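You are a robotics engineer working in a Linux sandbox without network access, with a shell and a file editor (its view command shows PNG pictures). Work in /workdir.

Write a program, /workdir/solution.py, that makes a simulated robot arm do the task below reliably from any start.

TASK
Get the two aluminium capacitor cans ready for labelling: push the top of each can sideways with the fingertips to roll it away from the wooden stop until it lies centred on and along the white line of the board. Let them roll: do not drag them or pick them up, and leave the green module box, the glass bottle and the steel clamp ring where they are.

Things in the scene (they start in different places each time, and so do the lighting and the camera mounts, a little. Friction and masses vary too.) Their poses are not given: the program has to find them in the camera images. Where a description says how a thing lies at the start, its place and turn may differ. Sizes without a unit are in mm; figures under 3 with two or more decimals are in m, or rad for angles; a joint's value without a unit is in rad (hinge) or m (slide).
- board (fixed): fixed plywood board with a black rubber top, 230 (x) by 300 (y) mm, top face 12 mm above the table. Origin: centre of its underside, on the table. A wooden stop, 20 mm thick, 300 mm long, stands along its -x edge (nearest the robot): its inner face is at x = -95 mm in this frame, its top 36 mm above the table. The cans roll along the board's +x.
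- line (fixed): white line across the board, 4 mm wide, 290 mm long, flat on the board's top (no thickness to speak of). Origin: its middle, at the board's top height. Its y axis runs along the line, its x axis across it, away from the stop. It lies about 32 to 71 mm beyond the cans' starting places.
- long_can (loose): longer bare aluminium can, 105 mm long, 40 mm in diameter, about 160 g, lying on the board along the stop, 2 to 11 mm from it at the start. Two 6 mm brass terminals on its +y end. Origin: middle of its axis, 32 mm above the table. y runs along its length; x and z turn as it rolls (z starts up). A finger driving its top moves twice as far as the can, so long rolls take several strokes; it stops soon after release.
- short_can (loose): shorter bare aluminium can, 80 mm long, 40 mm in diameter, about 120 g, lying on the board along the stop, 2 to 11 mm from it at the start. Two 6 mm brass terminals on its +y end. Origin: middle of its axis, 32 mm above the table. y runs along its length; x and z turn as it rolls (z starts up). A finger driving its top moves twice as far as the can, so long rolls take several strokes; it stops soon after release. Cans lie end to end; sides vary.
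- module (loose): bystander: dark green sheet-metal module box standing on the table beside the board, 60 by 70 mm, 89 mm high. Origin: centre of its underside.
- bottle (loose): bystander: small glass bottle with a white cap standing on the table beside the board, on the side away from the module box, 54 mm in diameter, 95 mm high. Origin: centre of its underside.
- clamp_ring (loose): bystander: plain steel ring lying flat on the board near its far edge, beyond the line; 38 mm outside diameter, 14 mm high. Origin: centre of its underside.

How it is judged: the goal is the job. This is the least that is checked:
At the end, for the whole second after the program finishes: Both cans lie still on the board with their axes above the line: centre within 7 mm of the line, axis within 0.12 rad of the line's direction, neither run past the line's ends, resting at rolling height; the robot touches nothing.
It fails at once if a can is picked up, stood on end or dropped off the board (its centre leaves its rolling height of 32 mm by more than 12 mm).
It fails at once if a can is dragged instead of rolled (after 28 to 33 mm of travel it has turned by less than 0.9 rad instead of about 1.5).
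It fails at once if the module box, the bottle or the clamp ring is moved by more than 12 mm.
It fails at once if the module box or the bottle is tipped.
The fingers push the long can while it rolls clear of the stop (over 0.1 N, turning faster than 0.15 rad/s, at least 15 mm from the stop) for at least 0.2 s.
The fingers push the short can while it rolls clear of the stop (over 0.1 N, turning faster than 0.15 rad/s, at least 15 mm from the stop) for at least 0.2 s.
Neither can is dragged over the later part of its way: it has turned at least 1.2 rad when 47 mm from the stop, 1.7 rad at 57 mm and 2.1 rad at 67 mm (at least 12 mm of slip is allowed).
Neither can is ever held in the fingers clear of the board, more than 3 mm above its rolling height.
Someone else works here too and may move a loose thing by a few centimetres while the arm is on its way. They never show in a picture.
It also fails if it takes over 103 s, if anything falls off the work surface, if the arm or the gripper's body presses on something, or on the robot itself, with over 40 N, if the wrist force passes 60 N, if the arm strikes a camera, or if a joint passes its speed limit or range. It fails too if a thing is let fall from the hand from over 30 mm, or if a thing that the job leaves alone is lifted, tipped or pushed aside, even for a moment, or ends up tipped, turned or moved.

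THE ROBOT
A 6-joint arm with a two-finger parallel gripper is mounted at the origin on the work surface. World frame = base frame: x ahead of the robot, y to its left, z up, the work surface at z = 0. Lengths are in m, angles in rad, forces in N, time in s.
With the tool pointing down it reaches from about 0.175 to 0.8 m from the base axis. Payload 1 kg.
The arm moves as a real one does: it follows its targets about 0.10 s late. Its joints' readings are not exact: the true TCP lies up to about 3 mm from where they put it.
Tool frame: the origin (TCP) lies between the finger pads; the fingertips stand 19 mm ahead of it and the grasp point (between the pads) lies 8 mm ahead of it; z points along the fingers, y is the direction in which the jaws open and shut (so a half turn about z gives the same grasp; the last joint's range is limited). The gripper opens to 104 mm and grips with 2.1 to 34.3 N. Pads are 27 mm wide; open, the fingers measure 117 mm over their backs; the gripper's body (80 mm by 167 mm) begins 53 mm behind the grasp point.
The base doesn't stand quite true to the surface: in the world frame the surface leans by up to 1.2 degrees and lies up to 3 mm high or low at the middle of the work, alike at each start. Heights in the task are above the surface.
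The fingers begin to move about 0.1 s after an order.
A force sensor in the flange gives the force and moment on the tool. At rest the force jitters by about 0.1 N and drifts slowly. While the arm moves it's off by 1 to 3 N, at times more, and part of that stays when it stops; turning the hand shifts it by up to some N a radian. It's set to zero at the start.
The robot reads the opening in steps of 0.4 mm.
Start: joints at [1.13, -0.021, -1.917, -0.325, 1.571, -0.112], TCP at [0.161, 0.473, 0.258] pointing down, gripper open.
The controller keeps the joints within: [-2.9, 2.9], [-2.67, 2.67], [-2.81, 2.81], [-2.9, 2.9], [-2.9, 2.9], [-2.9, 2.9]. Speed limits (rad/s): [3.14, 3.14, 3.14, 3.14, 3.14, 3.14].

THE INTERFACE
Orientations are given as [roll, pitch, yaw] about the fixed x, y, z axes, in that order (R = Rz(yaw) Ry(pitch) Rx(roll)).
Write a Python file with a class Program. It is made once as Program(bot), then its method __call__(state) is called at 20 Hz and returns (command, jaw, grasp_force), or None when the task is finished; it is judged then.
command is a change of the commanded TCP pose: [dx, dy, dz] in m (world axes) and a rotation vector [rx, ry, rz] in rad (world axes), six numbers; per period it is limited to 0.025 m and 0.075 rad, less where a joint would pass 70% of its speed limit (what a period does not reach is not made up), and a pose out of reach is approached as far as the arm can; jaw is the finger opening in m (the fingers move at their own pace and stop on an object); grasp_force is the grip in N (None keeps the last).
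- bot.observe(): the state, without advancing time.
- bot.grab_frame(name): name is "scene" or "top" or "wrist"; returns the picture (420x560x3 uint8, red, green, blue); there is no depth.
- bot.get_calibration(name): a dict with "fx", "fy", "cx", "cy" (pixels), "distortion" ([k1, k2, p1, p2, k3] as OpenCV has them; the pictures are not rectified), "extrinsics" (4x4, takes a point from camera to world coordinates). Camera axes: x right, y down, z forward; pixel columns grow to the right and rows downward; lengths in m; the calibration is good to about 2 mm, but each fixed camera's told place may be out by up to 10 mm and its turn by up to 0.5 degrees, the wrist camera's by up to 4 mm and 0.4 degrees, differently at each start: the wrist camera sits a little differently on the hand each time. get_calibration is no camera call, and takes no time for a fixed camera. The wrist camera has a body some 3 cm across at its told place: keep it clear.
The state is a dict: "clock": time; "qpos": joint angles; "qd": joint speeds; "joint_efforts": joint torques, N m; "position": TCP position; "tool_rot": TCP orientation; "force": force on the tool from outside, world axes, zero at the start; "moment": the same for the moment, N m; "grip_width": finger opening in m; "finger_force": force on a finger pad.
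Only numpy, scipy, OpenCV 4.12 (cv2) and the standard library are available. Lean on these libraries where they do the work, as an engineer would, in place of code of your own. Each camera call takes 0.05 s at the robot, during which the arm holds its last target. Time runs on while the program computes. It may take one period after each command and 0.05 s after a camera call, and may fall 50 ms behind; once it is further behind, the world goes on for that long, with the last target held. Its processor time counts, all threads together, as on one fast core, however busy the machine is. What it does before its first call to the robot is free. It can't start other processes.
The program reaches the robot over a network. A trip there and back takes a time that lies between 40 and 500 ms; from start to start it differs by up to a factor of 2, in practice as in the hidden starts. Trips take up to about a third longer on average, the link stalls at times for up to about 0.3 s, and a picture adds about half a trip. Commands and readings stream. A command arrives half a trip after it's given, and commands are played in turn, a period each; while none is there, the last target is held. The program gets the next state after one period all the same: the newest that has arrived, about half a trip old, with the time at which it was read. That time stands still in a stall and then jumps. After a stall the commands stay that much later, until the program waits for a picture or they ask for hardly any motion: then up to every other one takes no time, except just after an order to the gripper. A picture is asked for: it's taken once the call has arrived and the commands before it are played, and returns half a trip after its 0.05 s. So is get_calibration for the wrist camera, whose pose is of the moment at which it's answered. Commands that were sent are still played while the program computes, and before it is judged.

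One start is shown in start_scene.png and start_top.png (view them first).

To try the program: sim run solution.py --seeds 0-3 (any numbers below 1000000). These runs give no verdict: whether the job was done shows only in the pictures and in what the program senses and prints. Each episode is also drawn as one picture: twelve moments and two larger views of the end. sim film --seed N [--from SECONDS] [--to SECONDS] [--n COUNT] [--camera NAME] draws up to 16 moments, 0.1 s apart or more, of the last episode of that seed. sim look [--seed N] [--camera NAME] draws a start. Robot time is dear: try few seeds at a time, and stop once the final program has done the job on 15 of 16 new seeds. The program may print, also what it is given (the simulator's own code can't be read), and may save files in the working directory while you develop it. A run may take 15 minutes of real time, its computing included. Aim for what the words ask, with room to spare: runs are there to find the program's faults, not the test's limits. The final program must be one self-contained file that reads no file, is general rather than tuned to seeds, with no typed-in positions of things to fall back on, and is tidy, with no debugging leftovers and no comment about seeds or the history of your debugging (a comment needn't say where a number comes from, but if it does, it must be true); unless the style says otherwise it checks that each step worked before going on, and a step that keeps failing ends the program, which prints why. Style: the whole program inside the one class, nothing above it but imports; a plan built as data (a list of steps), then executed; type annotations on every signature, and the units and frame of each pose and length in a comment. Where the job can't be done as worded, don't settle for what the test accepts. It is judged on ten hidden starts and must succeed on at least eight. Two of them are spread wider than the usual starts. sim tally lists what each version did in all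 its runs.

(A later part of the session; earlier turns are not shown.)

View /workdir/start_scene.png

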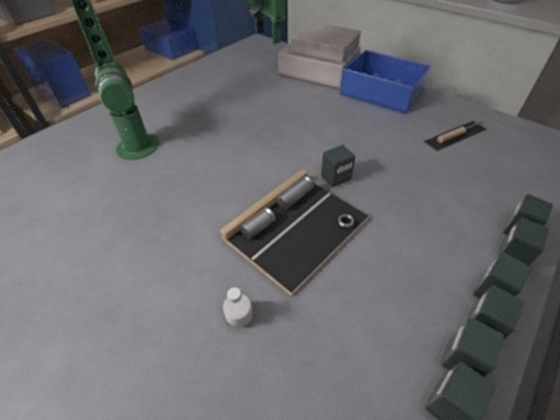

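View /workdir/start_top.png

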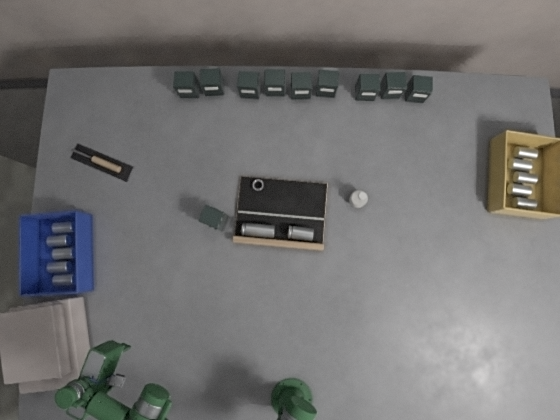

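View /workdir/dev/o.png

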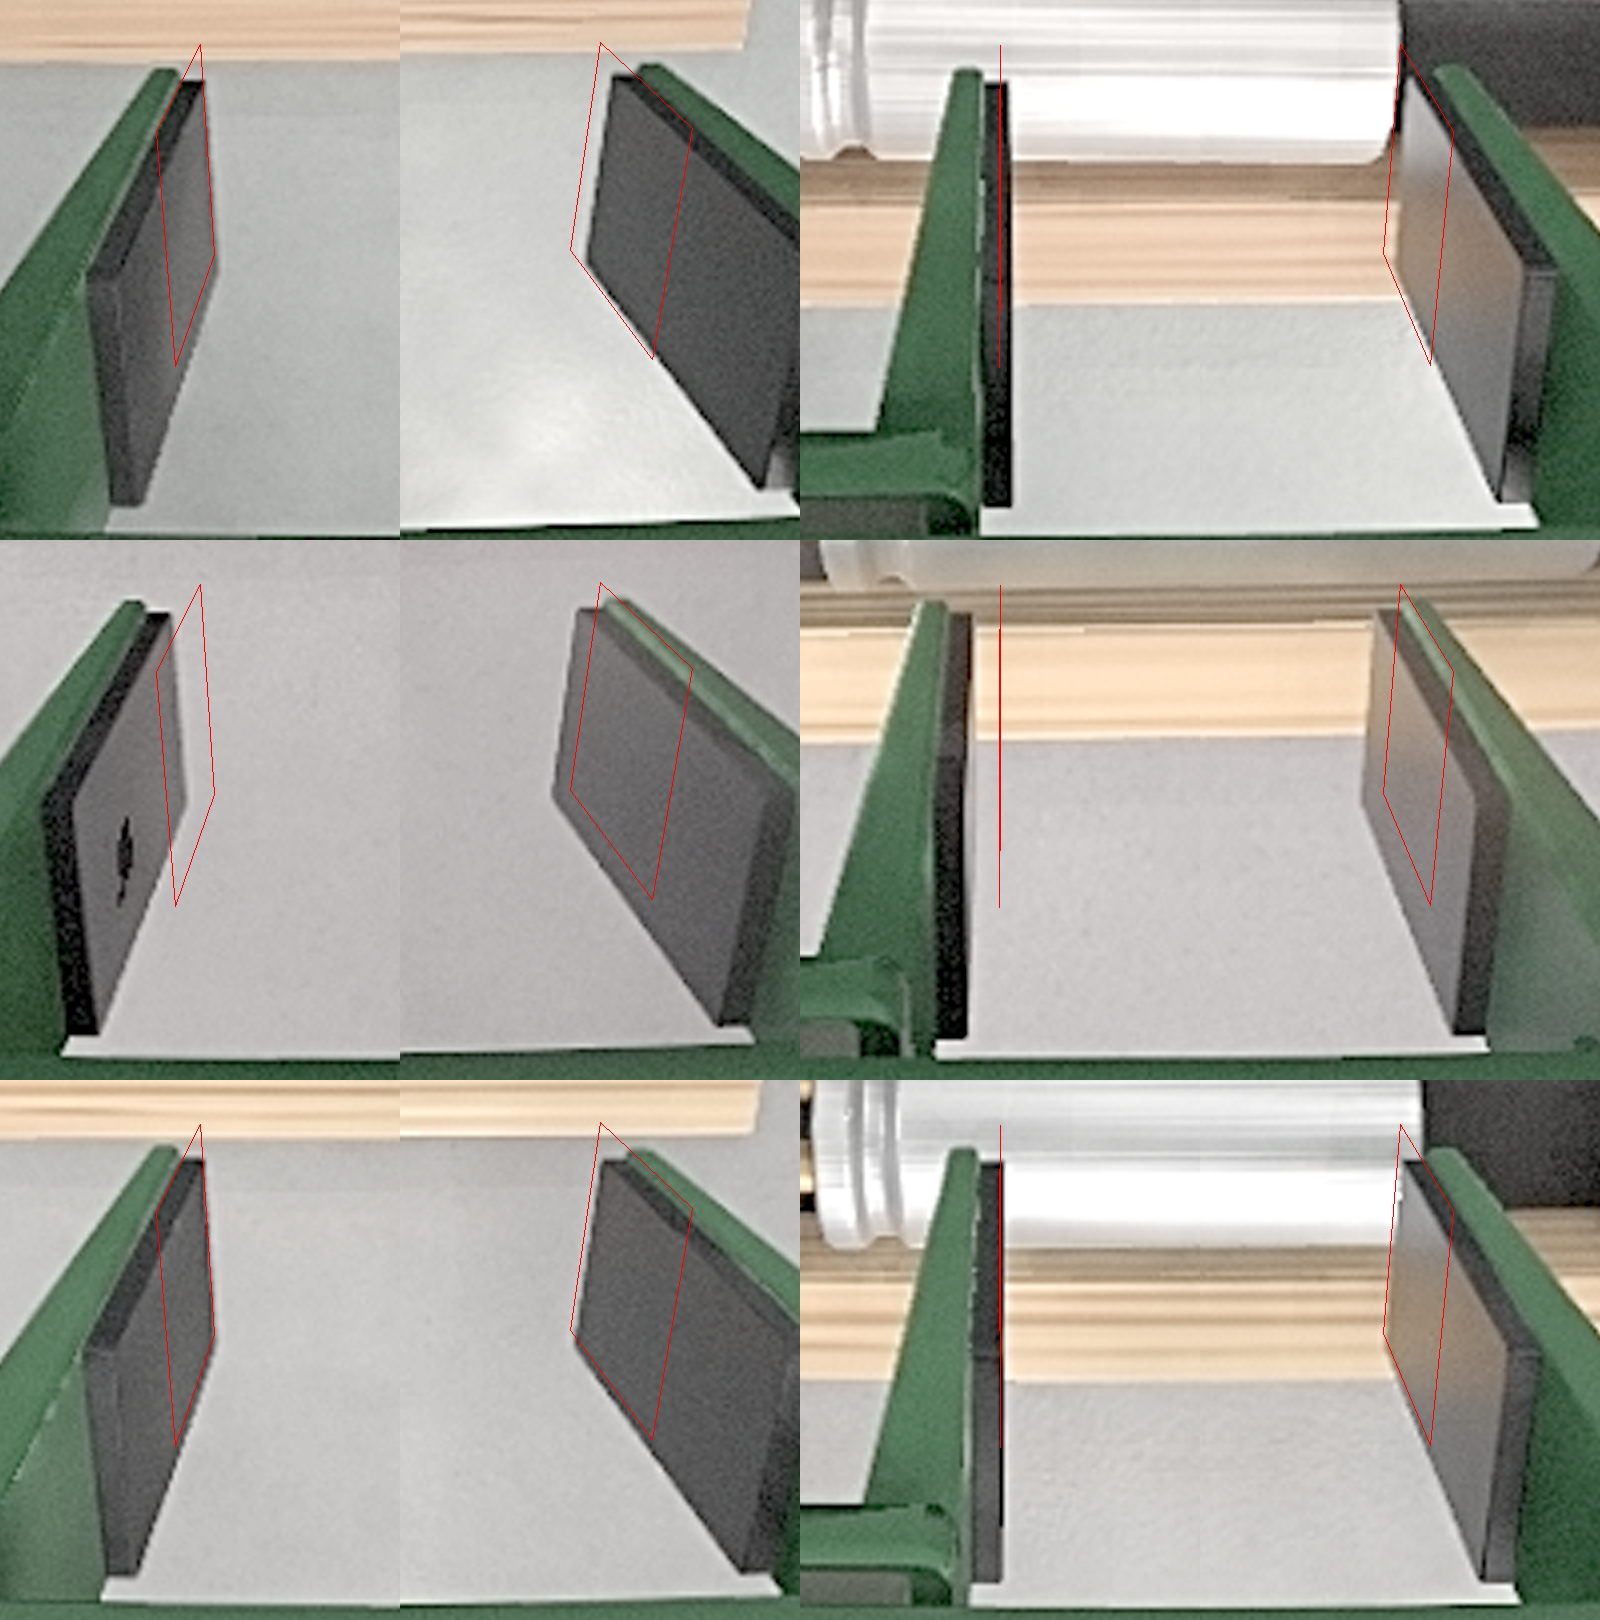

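```bash
cd /workdir; cat > dev/vis.py <<'E'
import numpy as np, cv2
from scipy.spatial.transform import Rotation
from scipy.optimize import least_squares
class Vis:
    RADIUS=0.020
    def frame_of(self,x,y,z,yaw):
        T=np.eye(4);T[:3,:3]=Rotation.from_euler('z',yaw).as_matrix();T[:3,3]=x,y,z;return T
    def pixels(self,view,pts):
        cam=np.linalg.inv(view['extrinsics'])@self.frame
        q=pts@cam[:3,:3].T+cam[:3,3]
        xy=q[...,:2]/q[...,2:]
        r2=(xy**2).sum(-1,keepdims=True)
        k1,k2,_,_,k3=view['distortion']
        return (xy*(1+r2*(k1+r2*(k2+r2*k3)))*[view['fx'],view['fy']]+[view['cx'],view['cy']]).astype(np.float32)
    def sample(self,view,img,pts):
        return cv2.remap(img,self.pixels(view,pts),None,cv2.INTER_LINEAR)
    def grid(self,xs,ys,z):
        X,Y=np.meshgrid(xs,ys);return np.stack([X,Y,np.full_like(X,z)],-1)
    def line_points(self,view,reach):
        xs=np.arange(-reach-0.005,reach+0.005,0.0005);ys=np.arange(-0.19,0.19,0.0005)
        g=cv2.blur(self.sample(view,view['grey'],self.grid(xs,ys,0)),(3,1))
        side=np.maximum(g[:,:-16],g[:,16:]);low=np.minimum(g[:,:-16],g[:,16:]);mid=g[:,8:-8]
        ridge=(mid-side)/(mid+side+1)*(low>0)
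        best=ridge.argmax(1);rows=np.nonzero(ridge.max(1)>0.25)[0]
        cols=best[rows,None]+np.arange(17)
        w=g[rows[:,None],cols];w=np.clip(w-(w.max(1,keepdims=True)+side[rows,best[rows],None])/2,0,None)
        return np.c_[(w*xs[cols]).sum(1)/w.sum(1),ys[rows]]
    def fit_line(self,view,reach):
        p=self.line_points(view,reach)
        slopes=np.arange(-0.2,0.2,0.004);best=(0,)
        for s in slopes:
            h,e=np.histogram(p[:,0]-s*p[:,1],np.arange(-reach,reach,0.001));h=np.convolve(h,[1,1,1],'same')
            if h.max()>best[0]:best=(h.max(),s,e[h.argmax()]+0.0005)
        c=np.array(best[1:])
        for _ in range(2):
            q=p[abs(p[:,0]-np.polyval(c,p[:,1]))<0.0015];c=np.polyfit(q[:,1],q[:,0],1)
        return c,q
    def coarse(self,view,L,near=None):
        step=0.002
        xs=np.arange(-0.14,0.13,step);ys=np.arange(-0.2,0.2,step)
        pts=self.grid(xs,ys,self.RADIUS)
        ev=self.sample(view,view['evidence'],pts)
        u,v=np.meshgrid(*[np.arange(-35,36)*step]*2)
        best=(-9,)
        for yaw in np.arange(-0.48,0.49,0.06):
            a=abs(u*np.cos(yaw)+v*np.sin(yaw))-self.RADIUS;b=abs(-u*np.sin(yaw)+v*np.cos(yaw))-L/2
            d=np.maximum(a,b)
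            k=np.where(d<0.001,1.,np.where(d<0.011,-1.,0)).astype(np.float32)
            sc=cv2.filter2D(ev,-1,k/abs(k).sum(),borderType=cv2.BORDER_CONSTANT)
            if near is not None: sc[~near(pts)]=-1
            i=np.unravel_index(sc.argmax(),sc.shape)
            if sc[i]>best[0]:best=(sc[i],np.array([*pts[i][:2],yaw]))
        return best
    def prepare(self,img,cal):
        view=dict(cal);rgb=img.astype(np.float32);view['grey']=g=rgb.mean(2)+1
        return view,rgb
    def evidence(self,view,rgb):
        g=view['grey'];sm=cv2.blur(rgb,(3,3))
        rub=self.sample(view,g,self.grid(np.arange(-0.04,0.07,0.004),np.arange(-0.13,0.13,0.004),0))
        rubber=np.percentile(rub[rub>0],35)
        ev=np.clip((g/rubber-1.45)/0.25,-1,1)
        known=np.zeros(g.shape,np.uint8)
        def poly(x0,x1,y,z):
            t=np.linspace(-y,y,30)
            return np.round(self.pixels(view,np.r_[np.c_[t*0+x0,t,t*0+z[0]],np.c_[t*0+x1,-t,t*0+z[1]]])).astype(np.int32)
        cv2.fillPoly(known,[poly(-0.004,0.004,0.15,(0,0))],1)
        r,gr,b=cv2.split(sm)
        green=((gr>1.25*r+3)&(gr>1.15*b+3)).astype(np.uint8)
        wood=((r>1.22*b+5)).astype(np.uint8)
        known|=cv2.dilate(green,np.ones((7,7),np.uint8))|cv2.dilate(wood,np.ones((3,3),np.uint8))
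        board=np.zeros_like(known);cv2.fillPoly(board,[poly(-0.115,0.12,0.147,(0,0))],1)
        known|=1-board
        view['clear']=(1-known).astype(np.float32);view['evidence']=(ev*view['clear']).astype(np.float32);view['rubber']=rubber
    def rim(self,view,pose,along,side,out):
        x,y,yaw=pose;ax=np.array([-np.sin(yaw),np.cos(yaw),0]);across=np.array([np.cos(yaw),np.sin(yaw),0]);c=np.array([x,y,self.RADIUS])
        eye=(np.linalg.inv(self.frame)@view['extrinsics'])[:3,3]-c
        a=np.arctan2(eye@across,eye[2])+side*np.arccos(self.RADIUS/np.hypot(eye@across,eye[2]))
        n=np.sin(a)*across+np.array([0,0,np.cos(a)])
        return c+along[:,None,None]*ax+(self.RADIUS+out)[None,:,None]*n, n@across
    def fine(self,view,pose,L):
        pose=pose.copy();along=np.linspace(-L/2+0.006,L/2-0.015,36)
        for reach in (0.006,0.003,0.002):
            out=np.arange(-reach-0.001,reach+0.001,0.0002);rows=[]
            for side in(-1,1):
                pts,lever=self.rim(view,pose,along,side,out)
                g=self.sample(view,view['grey'],pts);cl=self.sample(view,view['clear'],pts)
                g=np.log(np.clip(g/view['rubber'],0.8,3))
                drop=cv2.GaussianBlur(g[:,:-6]-g[:,6:],(5,1),0)
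                i=drop.argmax(1);k=np.arange(len(along))
                ok=(drop[k,i]>0.25)&(cl[k,i]>0.99)&(cl[k,i+6]>0.99)
                w=np.clip(drop-0.6*drop.max(1,keepdims=True),0,None)*(abs(np.arange(drop.shape[1])-i[:,None])<6)
                off=(w*out[3:-3]).sum(1)/(w.sum(1)+1e-9)
                rows.append(np.c_[np.full(len(k),lever),-lever*along,np.ones(len(k)),off][ok])
            A=np.vstack(rows)
            if len(A)<12:return None
            f=least_squares(lambda p:np.r_[A[:,:3]@p-A[:,3],0.7*p[2]]*1e3,np.zeros(3),loss='soft_l1',f_scale=0.3,x_scale=[1e-3,0.03,1e-3])
            pose+=[f.x[0]*np.cos(pose[2]),f.x[0]*np.sin(pose[2]),f.x[1]]
        good=abs(f.fun[:-1])<0.6
        return pose,int((good&(A[:,0]<0)).sum()),int((good&(A[:,0]>0)).sum()),f.x[2]
E
cat > dev/v4.py <<'E'
import sys;sys.path.insert(0,'dev')
from vis import *
import pickle,glob,time
np.set_printoptions(precision=4,suppress=True)
rows=[]
for f in sorted(glob.glob('data/p1_*.pkl')):
    d=pickle.load(open(f,'rb'));V=Vis();c,a=d['board'][:2];V.frame=V.frame_of(*c,0.012,a);row=[]
    for k,(im,cal,s,s2) in enumerate(d['pics']):
        t=time.time()
        view,rgb=V.prepare(im,cal)
        if k==0:
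            for it in range(3):
                c,q=V.fit_line(view,0.06 if it==0 else 0.01)
                lo,hi=q[:,1].min(),q[:,1].max();mid=(lo+hi)/2;ln=(hi-lo+0.0005)*np.hypot(1,c[0])
                eye=(np.linalg.inv(V.frame)@view['extrinsics'])[:3,3]
                p=np.array([np.polyval(c,mid),mid,0]);p=eye+(p-eye)*0.29/ln
                V.frame=V.frame@V.frame_of(*p,-np.arctan(c[0]));print(' line',c,ln,V.frame[:3,3])
        else:
            c,q=V.fit_line(view,0.01);print(' line',c,len(q),q[:,1].min(),q[:,1].max())
        V.evidence(view,rgb);out=im[...,::-1].copy()
        sl,pl=V.coarse(view,0.105);ss,ps=V.coarse(view,0.08,lambda p:abs(p[...,1]-pl[1])>0.085)
        for L,sc,p in((0.105,sl,pl),(0.08,ss,ps)):
            r=V.fine(view,p,L);print(k,L,round(sc,2),p,r)
            if r:
                for side in(-1,1):
                    uv=V.pixels(view,V.rim(view,r[0],np.linspace(-L/2,L/2,12),side,np.zeros(1))[0])
                    for u in uv[:,0]:cv2.circle(out,tuple(int(round(x)) for x in u),1,(0,0,255),-1)
        print(time.time()-t)
        row.append(np.vstack([out[100:330],cv2.cvtColor((view['evidence'][100:330]*127+128).astype(np.uint8),cv2.COLOR_GRAY2BGR)]))
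    rows.append(np.hstack(row))
cv2.imwrite('dev/o.png',np.vstack(rows))
E
python3 dev/v4.py
```

View /workdir/dev/o.png

```text
 line [-0.0146 -0.02  ] 0.2915310849099353 [ 0.5208 -0.054   0.0136]
 line [-0. -0.] 0.2895000001394946 [ 0.5208 -0.0541  0.0131]
 line [ 0. -0.] 0.29000000002704845 [ 0.5207 -0.0543  0.0131]
0 0.105 0.61 [-0.062 -0.076 -0.06 ] (array([-0.0606, -0.0761, -0.0347]), 0, 32, np.float64(-6.434048561515899e-16))
0 0.08 0.68 [-0.064  0.076 -0.12 ] (array([-0.0619,  0.0757, -0.029 ]), 0, 31, np.float64(1.4997789040457198e-15))
0.14476490020751953
 line [-0.0002  0.0014] 486 -0.09799999999999992 0.1445000000000003
1 0.105 0.51 [-0.064  0.068  0.   ] (array([-0.0605,  0.068 , -0.0359]), 0, 11, np.float64(-1.0809574306508618e-14))
1 0.08 0.52 [-0.062 -0.056  0.   ] (array([-0.0584, -0.056 , -0.0262]), 0, 20, np.float64(-1.2169037414966058e-15))
0.09327816963195801
 line [ 0.0001 -0.0008] 546 -0.14499999999999996 0.12750000000000028
2 0.105 0.56 [-0.064  0.08   0.   ] (array([-0.0628,  0.08  , -0.0248]), 0, 18, np.float64(-6.331593060793916e-17))
2 0.08 0.53 [-0.062 -0.058  0.   ] (array([-0.0607, -0.058 , -0.032 ]), 0, 36, np.float64(9.51712464749167e-16))
0.09116172790527344
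 line [-0.0255 -0.0187] 0.34561258223766705 [0.5624 0.2006 0.0616]
 line [-0.0007 -0.    ] 0.29550008269274214 [0.5615 0.2035 0.0664]
 line [-0.0001 -0.    ] 0.2905000009804325 [0.5616 0.2035 0.0668]
0 0.105 0.42 [-0.042  0.022  0.   ] (array([-0.0395,  0.022 ,  0.001 ]), 0, 24, np.float64(-1.1019669930095144e-15))
0 0.08 0.45 [-0.042 -0.08   0.   ] (array([-0.0408, -0.08  , -0.0042]), 0, 29, np.float64(4.532194625330828e-16))
0.11664986610412598
 line [0.0006 0.0038] 346 -0.0734999999999999 0.1655000000000003
1 0.105 0.34 [-0.076  0.082 -0.06 ] None
1 0.08 0.4 [-0.076 -0.04  -0.36 ] None
0.0798485279083252
 line [0.0015 0.0018] 414 -0.14449999999999996 0.06200000000000022
2 0.105 0.39 [-0.078  0.016 -0.06 ] None
2 0.08 0.25 [-0.046 -0.098 -0.48 ] None
0.08658027648925781
 line [-0.0105 -0.0282] 0.28901598293493974 [0.5749 0.0401 0.011 ]
 line [ 0. -0.] 0.2900000000497304 [0.5749 0.0399 0.011 ]
 line [-0. -0.] 0.290000000126218 [0.5749 0.0401 0.011 ]
0 0.105 0.67 [-0.056 -0.072  0.   ] (array([-0.0554, -0.072 , -0.0228]), 0, 36, np.float64(2.489953595662059e-15))
0 0.08 0.66 [-0.06   0.074 -0.06 ] (array([-0.0558,  0.0737,  0.0001]), 0, 21, np.float64(-7.913384937957506e-17))
0.11880731582641602
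 line [0.0002 0.001 ] 485 -0.09699999999999992 0.1450000000000003
1 0.105 0.55 [-0.056  0.068  0.   ] (array([-0.0545,  0.068 ,  0.007 ]), 0, 29, np.float64(8.86126524728757e-15))
1 0.08 0.56 [-0.056 -0.054  0.   ] (array([-0.0538, -0.054 , -0.0305]), 0, 35, np.float64(4.176023768826902e-16))
0.09135174751281738
 line [ 0.0011 -0.0006] 559 -0.14399999999999996 0.1350000000000003
2 0.105 0.58 [-0.058 -0.068 -0.06 ] (array([-0.0559, -0.0681, -0.0323]), 0, 28, np.float64(-1.2316050228484497e-15))
2 0.08 0.65 [-0.058  0.078 -0.06 ] (array([-0.0561,  0.0779,  0.0022]), 0, 32, np.float64(-1.367766105853245e-14))
0.09039163589477539
```

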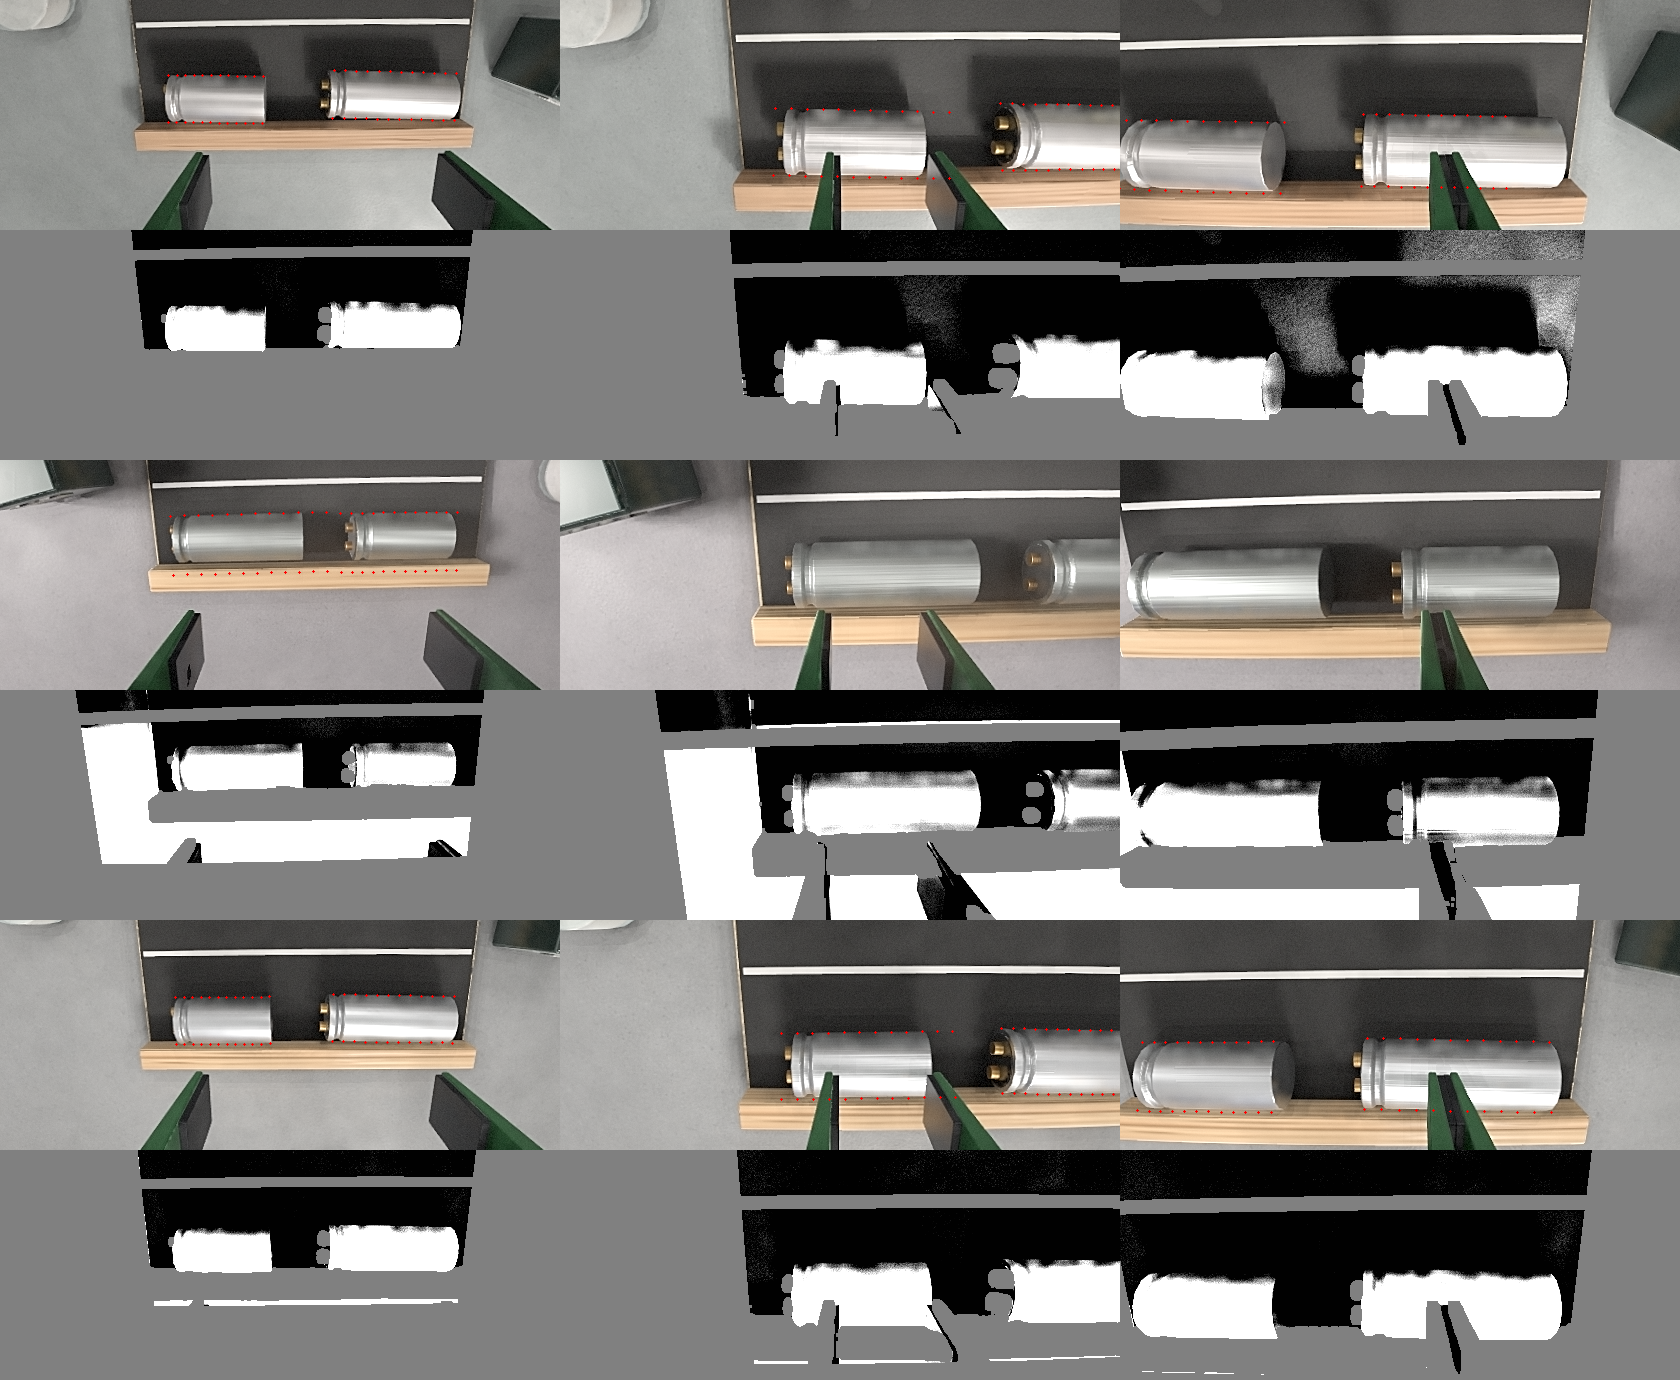

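```bash
cd /workdir; cat > dev/v5.py <<'E'
import pickle,glob,numpy as np,cv2
rows=[]
for f in sorted(glob.glob('data/p1_*.pkl')):
    d=pickle.load(open(f,'rb'))
    im=d['pics'][2][0]
    rows.append(cv2.resize(im[165:300,:,::-1],None,fx=3,fy=3,interpolation=cv2.INTER_NEAREST))
    print(im[175:230,330:400].mean((1,2)).round())
cv2.imwrite('dev/o.png',np.vstack(rows))
E
python3 dev/v5.py
```

View /workdir/dev/o.png

```text
[ 48.  48.  48.  50.  48.  48.  49.  50.  49.  49.  49.  48.  49.  50.
  51.  50.  49.  46.  47.  47.  47.  47.  47.  45.  42.  40.  41.  41.
  42.  42.  41.  41.  42.  41.  39.  39.  38.  37.  31.  26.  41.  69.
  80.  83.  84.  90.  96. 102. 105. 110. 114. 120. 122. 123. 126.]
[ 78.  75.  73.  71.  69.  67.  67.  66.  62.  59.  55.  72.  89.  95.
  99.  99. 100. 100.  99. 101. 103. 105. 105. 105. 107. 107. 110. 112.
 115. 119. 123. 126. 129. 139. 146. 145. 149. 153. 163. 169. 162. 174.
 183. 184. 188. 190. 188. 189. 186. 189. 194. 189. 198. 218. 216.]
[ 50.  50.  50.  49.  50.  51.  50.  49.  50.  50.  49.  51.  51.  52.
  51.  51.  51.  51.  51.  51.  51.  48.  48.  47.  48.  47.  48.  47.
  41.  40.  41.  41.  41.  41.  41.  42.  40.  39.  38.  37.  38.  38.
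  38.  36.  39.  55.  70.  75.  77.  81.  87.  94.  99. 103. 108.]
```

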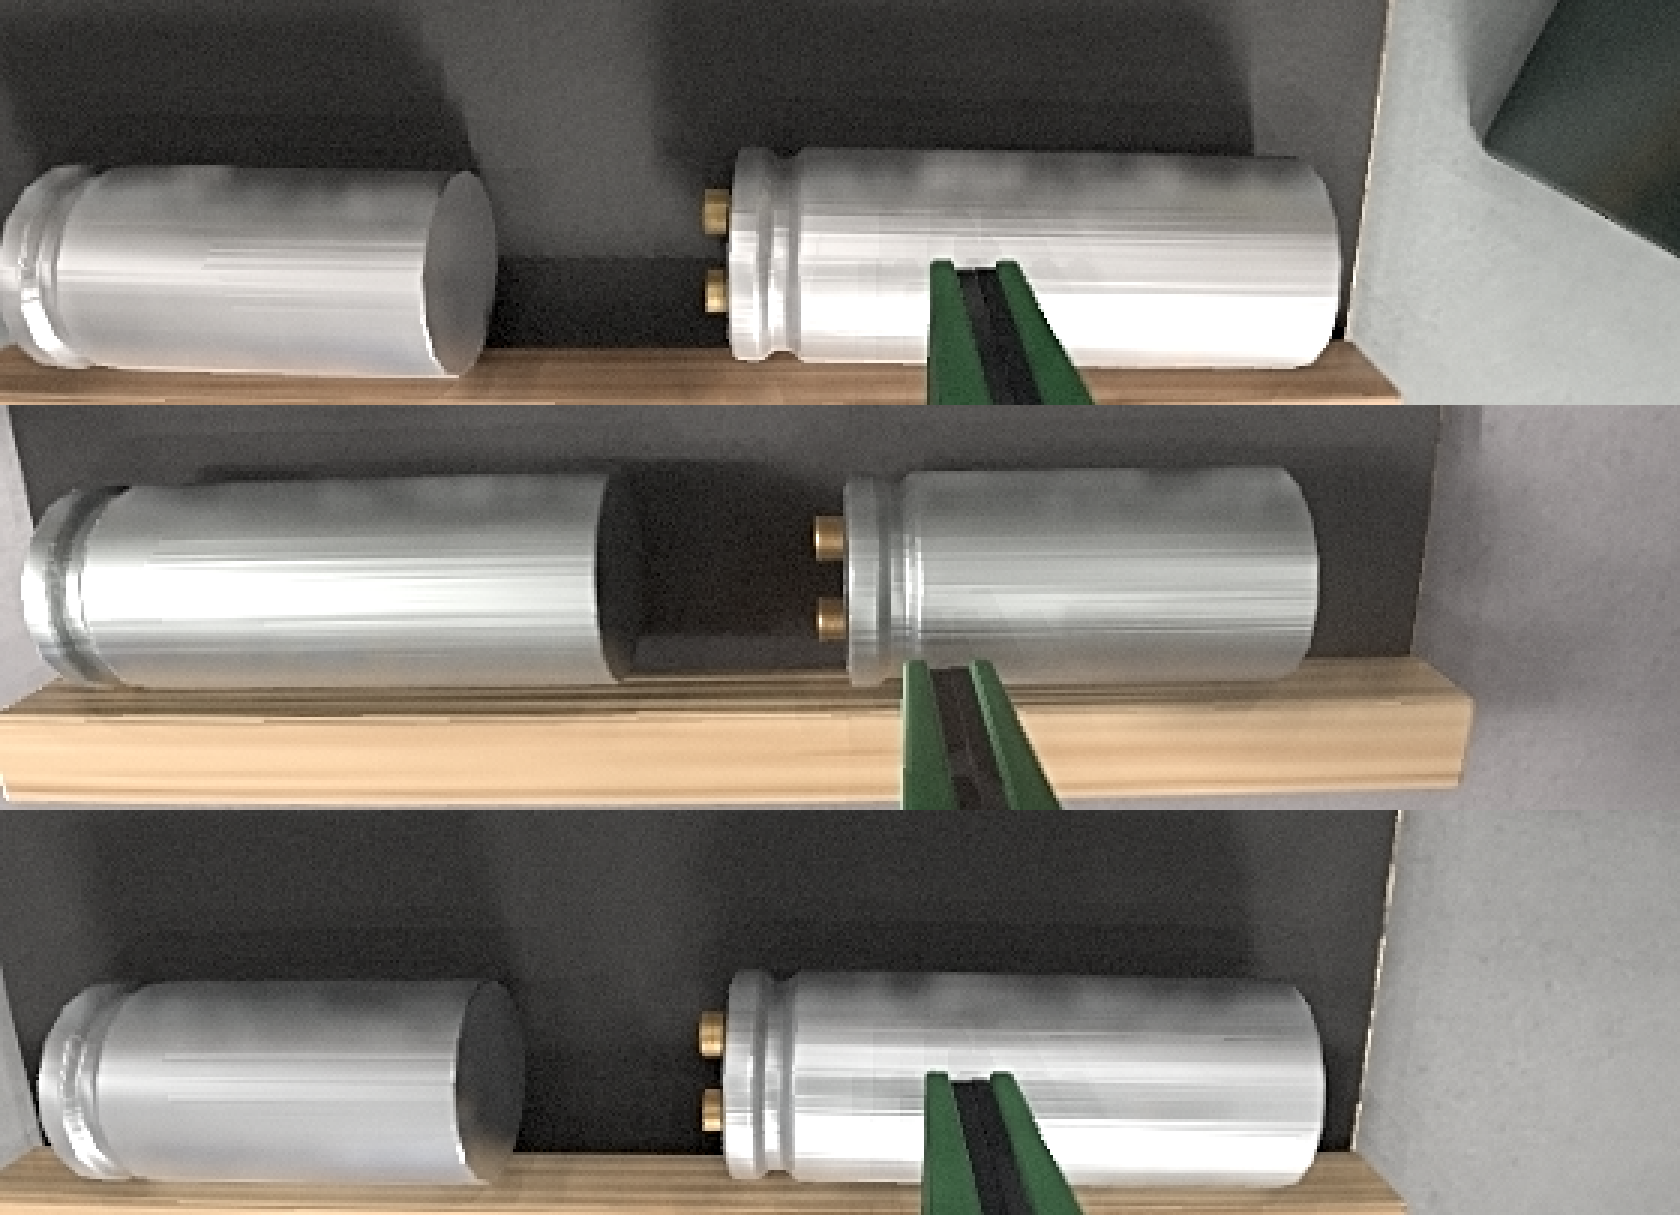

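```bash
cd /workdir; python3 - <<'E'
s=open('dev/vis.py').read()
i=s.index("    def fine(")
s=s[:i]+'''    def fine(self,view,pose,L):
        along=np.arange(-L/2+0.006,L/2-0.015,0.001);step=0.00025
        out=np.arange(-50,51)*step
        dx,dyaw=np.meshgrid(np.arange(-24,25)*step,np.arange(-0.12,0.121,0.004))
        sc=[];seen=[]
        for side in(-1,1):
            pts,lever=self.rim(view,pose,along,side,out)
            g=np.log(self.sample(view,view['grey'],pts)+10);cl=self.sample(view,view['clear'],pts)
            drop=np.clip(np.roll(g,2,1)-np.roll(g,-2,1),-0.1,0.4)*np.roll(cl,2,1)*np.roll(cl,-2,1)
            col=np.clip(np.round(50+lever*(dx[...,None]-dyaw[...,None]*along)/step).astype(int),2,98)
            sc.append(drop[np.arange(len(along)),col].mean(-1))
        best=(-9,)
        for r in range(-3,4):
            a,b=np.roll(sc[0],r,1),np.roll(sc[1],-r,1)
            t=cv2.GaussianBlur(a+b,(3,3),0)-0.004*abs(r);i=np.unravel_index(t.argmax(),t.shape)
            if t[i]>best[0]:best=(t[i],pose+[dx[i]*np.cos(pose[2]),dx[i]*np.sin(pose[2]),dyaw[i]],round(float(a[i]),2),round(float(b[i]),2),r)
        return best[1:]
'''
s=s.replace("        return c,q\n","        runs=np.split(q,np.nonzero(np.diff(q[:,1])>0.003)[0]+1)\n        return c,np.vstack([r for r in runs if len(r)>10])\n")
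open('dev/vis.py','w').write(s)
s=open('dev/v4.py').read()
s=s.replace("lo,hi=q","q=max(np.split(q,np.nonzero(np.diff(q[:,1])>0.003)[0]+1),key=len);lo,hi=q")
open('dev/v4.py','w').write(s)
E
python3 dev/v4.py | grep -v '^0\.'
cat dev/common.py dev/vis.py > dev/probe2.py; cat >> dev/probe2.py <<'E'
import pickle
np.set_printoptions(precision=4,suppress=True)
class Program(Vis):
    def __init__(self, bot):
        self.bot=bot; self.g=None; self.jaw=0.104; self.log=[]; self.pics=[];self.tag=''
    def __call__(self,s):
        self.s=s
        if self.g is None:
            self.p=s['position'].copy(); self.r=R.from_euler('xyz',s['tool_rot']); self.g=self.run()
        c=next(self.g,None)
        self.log.append((s,self.p.copy(),self.tag))
        if c is None:
            pickle.dump({'log':self.log,'pics':self.pics,'board':self.board,'frame':self.frame},open('/workdir/data/p2_%d.pkl'%int(self.board[0][0]*1e4),'wb'));return None
        return c,self.jaw,5
    def move(self,p,yaw,T):
        p=(self.frame@np.r_[p,1])[:3];yaw+=np.arctan2(self.frame[1,0],self.frame[0,0])
        r=R.from_euler('xyz',[np.pi,0,yaw]);dp=np.array(p)-self.p;dr=(r*self.r.inv()).as_rotvec()
        n=int(T*20);u=np.linspace(0,1,n+1);u=u**3*(10-15*u+6*u*u)
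        for k in np.diff(u):
            self.p=self.p+dp*k
            yield np.r_[dp*k,dr*k]
        self.r=r
    def wait(self,T):
        for _ in range(int(T*20)): yield np.zeros(6)
    def pic(self):
        im=self.bot.grab_frame('wrist');s=self.bot.observe();cal=self.bot.get_calibration('wrist')
        self.pics.append((im,cal,s,self.bot.observe()))
        return self.prepare(im,cal)
    def run(self):
        self.board=c,a,_,_=find_board(self.bot.grab_frame('top'),self.bot.get_calibration('top'))
        self.frame=self.frame_of(*c,0.012,a);self.jaw=0
        yield from self.move([-0.09,0,0.18],0,2.8)
        yield from self.wait(0.5); view,rgb=self.pic()
        s=self.bot.observe();self.p=s['position'].copy();self.r=R.from_euler('xyz',s['tool_rot'])
        for it in range(2):
            c,q=self.fit_line(view,0.06 if it==0 else 0.01)
            q=max(np.split(q,np.nonzero(np.diff(q[:,1])>0.003)[0]+1),key=len)
            lo,hi=q[:,1].min(),q[:,1].max();mid=(lo+hi)/2;ln=(hi-lo+0.0005)*np.hypot(1,c[0])
            eye=(np.linalg.inv(self.frame)@view['extrinsics'])[:3,3]
            p=np.array([np.polyval(c,mid),mid,0]);p=eye+(p-eye)*0.29/ln
            self.frame=self.frame@self.frame_of(*p,-np.arctan(c[0]))
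        print(self.frame[:3,3])
        self.evidence(view,rgb)
        sl,pl=self.coarse(view,0.105);ss,ps=self.coarse(view,0.08,lambda p:abs(p[...,1]-pl[1])>0.085)
        for L,p in((0.105,pl),(0.08,ps)):
            p=self.fine(view,p,L)[0];print(L,p)
            for k,(d,F) in enumerate(((0.012,3),(0.016,5),(0.022,5),(0,0))):
                yield from self.move([p[0]-d/2,p[1],0.059+0.012],0,1.5 if k==0 else 0.7)
                yield from self.wait(0.4);view,rgb=self.pic();self.evidence(view,rgb)
                sc,q=self.coarse(view,L,lambda g:abs(g[...,1]-p[1])<0.04)
                r=self.fine(view,q,L);p=r[0];print(self.s['clock'],sc,q,r)
                if d==0:break
                yield from self.move([p[0]-d/2,p[1],0.059+0.005],p[2],0.5)
                yield from self.wait(0.5)
                self.tag='down';f0=self.s['force'][2];z0=self.p[2]
                while self.s['force'][2]-f0<F and self.p[2]>z0-0.011:
                    dz=-np.clip(self.p[2]-self.s['position'][2]+0.0015,0,0.00012);self.p[2]+=dz
                    yield np.r_[0,0,dz,0,0,0]
                self.tag='hold'
                yield from self.wait(0.6)
                z=self.p[2]-self.frame[2,3];print('z',z,self.s['force'][2]-f0)
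                self.tag='stroke'
                yield from self.move([p[0]+1.5*d,p[1]+2*d*p[2],z],p[2],1.6)
                yield from self.wait(0.5)
                self.tag='up'
                yield from self.move([p[0]+1.5*d,p[1]+2*d*p[2],0.071],p[2],0.6)
                self.tag='';p=p+[d,0,0];print('expect',p)
E
sim run dev/probe2.py --seeds 0
```

```text
 line [-0.0146 -0.02  ] 0.25952767250129744 [ 0.5128 -0.0728 -0.0242]
 line [-0.0001  0.    ] 0.3250000018059394 [ 0.5207 -0.0542  0.0129]
 line [ 0.0001 -0.    ] 0.290500000862228 [ 0.5207 -0.0541  0.0134]
0 0.105 0.61 [-0.062 -0.076 -0.06 ] (array([-0.06  , -0.0761, -0.04  ]), 0.05, 0.36, -1)
0 0.08 0.68 [-0.064  0.076 -0.12 ] (array([-0.0613,  0.0757, -0.016 ]), 0.0, 0.4, 0)
 line [-0.0003  0.0014] 484 -0.09749999999999992 0.1440000000000003
1 0.105 0.51 [-0.064  0.068  0.   ] (array([-0.0602,  0.068 , -0.032 ]), 0.01, 0.27, 0)
1 0.08 0.52 [-0.062 -0.056  0.   ] (array([-0.058, -0.056, -0.032]), 0.0, 0.36, 0)
 line [ 0.0001 -0.0008] 545 -0.14499999999999996 0.12700000000000028
2 0.105 0.57 [-0.064  0.08   0.   ] (array([-0.0622,  0.08  , -0.024 ]), 0.0, 0.35, 0)
2 0.08 0.52 [-0.062 -0.06   0.   ] (array([-0.06 , -0.06 , -0.032]), 0.01, 0.4, -2)
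 line [-0.0255 -0.0187] 0.2875936827592743 [0.57   0.1717 0.0094]
 line [0.0001 0.    ] 0.2900000004362625 [0.57   0.1719 0.0094]
 line [0. 0.] 0.2900000000501703 [0.57   0.1717 0.0094]
0 0.105 0.6 [-0.046  0.068  0.   ] (array([-0.0445,  0.068 ,  0.    ]), 0.0, 0.22, 0)
0 0.08 0.53 [-0.048 -0.074  0.   ] (array([-0.046, -0.074,  0.   ]), 0.0, 0.23, 0)
 line [0.0001 0.0013] 467 -0.08799999999999991 0.1450000000000003
1 0.105 0.56 [-0.044  0.062  0.   ] (array([-0.0432,  0.062 , -0.004 ]), 0.0, 0.3, 0)
1 0.08 0.25 [-0.046 -0.078 -0.06 ] (array([-0.0445, -0.0781, -0.008 ]), 0.0, 0.16, 0)
 line [ 0.0006 -0.0007] 575 -0.14449999999999996 0.1425000000000003
2 0.105 0.58 [-0.048  0.072  0.   ] (array([-0.0452,  0.072 ,  0.004 ]), 0.0, 0.34, 0)
2 0.08 0.48 [-0.048 -0.076  0.   ] (array([-0.0467, -0.076 , -0.008 ]), 0.0, 0.32, 0)
 line [-0.0105 -0.0282] 0.14700812972815275 [ 0.5858  0.158  -0.2875]
seed 0: ran (78.68 s, 0.3 s of it while the program computed)
  peaks (forces smoothed over 0.04 s; joint_speed as a share of its limit): {'wrist_N': 8.3, 'joint_speed': 0.33}
  printed:
    [ 0.5208 -0.0538  0.0136]
    0.105 [-0.06  -0.074 -0.04 ]
    6.7083 0.6020127 [-0.062 -0.072 -0.06 ] (array([-0.0613, -0.072 , -0.04  ]), 0.0, 0.36, 0)
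    z 0.053670169596933284 5.922118426096039
    expect [-0.0493 -0.072  -0.04  ]
    17.525 0.66501534 [-0.05  -0.072 -0.06 ] (array([-0.05 , -0.072, -0.032]), 0.28, 0.39, 0)
    z 0.053306963520088194 6.5420671821497915
    expect [-0.034 -0.072 -0.032]
    29.0333 0.7330196 [-0.036 -0.074 -0.06 ] (array([-0.035 , -0.0741, -0.032 ]), 0.29, 0.4, 0)
    z 0.053375155624784024 6.668723786766729
    expect [-0.013  -0.0741 -0.032 ]
    40.3417 0.58964884 [-0.014 -0.074 -0.06 ] (array([-0.0135, -0.074 , -0.036 ]), 0.27, 0.0, 0)
    0.08 [-0.0618  0.0759 -0.032 ]
    43.1833 0.60112846 [-0.062  0.074 -0.06 ] (array([-0.0598,  0.0739, -0.024 ]), -0.0, 0.35, 0)
    z 0.0529355071419519 3.7637593161839265
    expect [-0.0478  0.0739 -0.024 ]
    54.2917 0.61779654 [-0.05  0.07 -0.06] (array([-0.0485,  0.0699, -0.024 ]), 0.23, 0.37, -1)
    z 0.05296000000000042 4.845032243705173
    expect [-0.0325  0.0699 -0.024 ]
    65.2417 0.70614195 [-0.036  0.072  0.   ] (array([-0.034,  0.072, -0.02 ]), 0.24, 0.4, -2)
    z 0.05298923985116692 3.0017882712699437
    expect [-0.012  0.072 -0.02 ]
    76.1833 0.5775704 [-0.014  0.07   0.   ] (array([-0.0095,  0.07  , -0.004 ]), 0.05, 0.27, 0)
seed 0 drawn, picture: /workdir/pics/film_10_0.png
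1 run
Traceback (most recent call last):
  File "/workdir/dev/v4.py", line 13, in <module>
    c,q=V.fit_line(view,0.06 if it==0 else 0.01)
        ~~~~~~~~~~^^^^^^^^^^^^^^^^^^^^^^^^^^^^^^
  File "/workdir/dev/vis.py", line 36, in fit_line
    q=p[abs(p[:,0]-np.polyval(c,p[:,1]))<0.0015];c=np.polyfit(q[:,1],q[:,0],1)
                                                   ~~~~~~~~~~^^^^^^^^^^^^^^^^^
TypeError: expected non-empty vector for x
```

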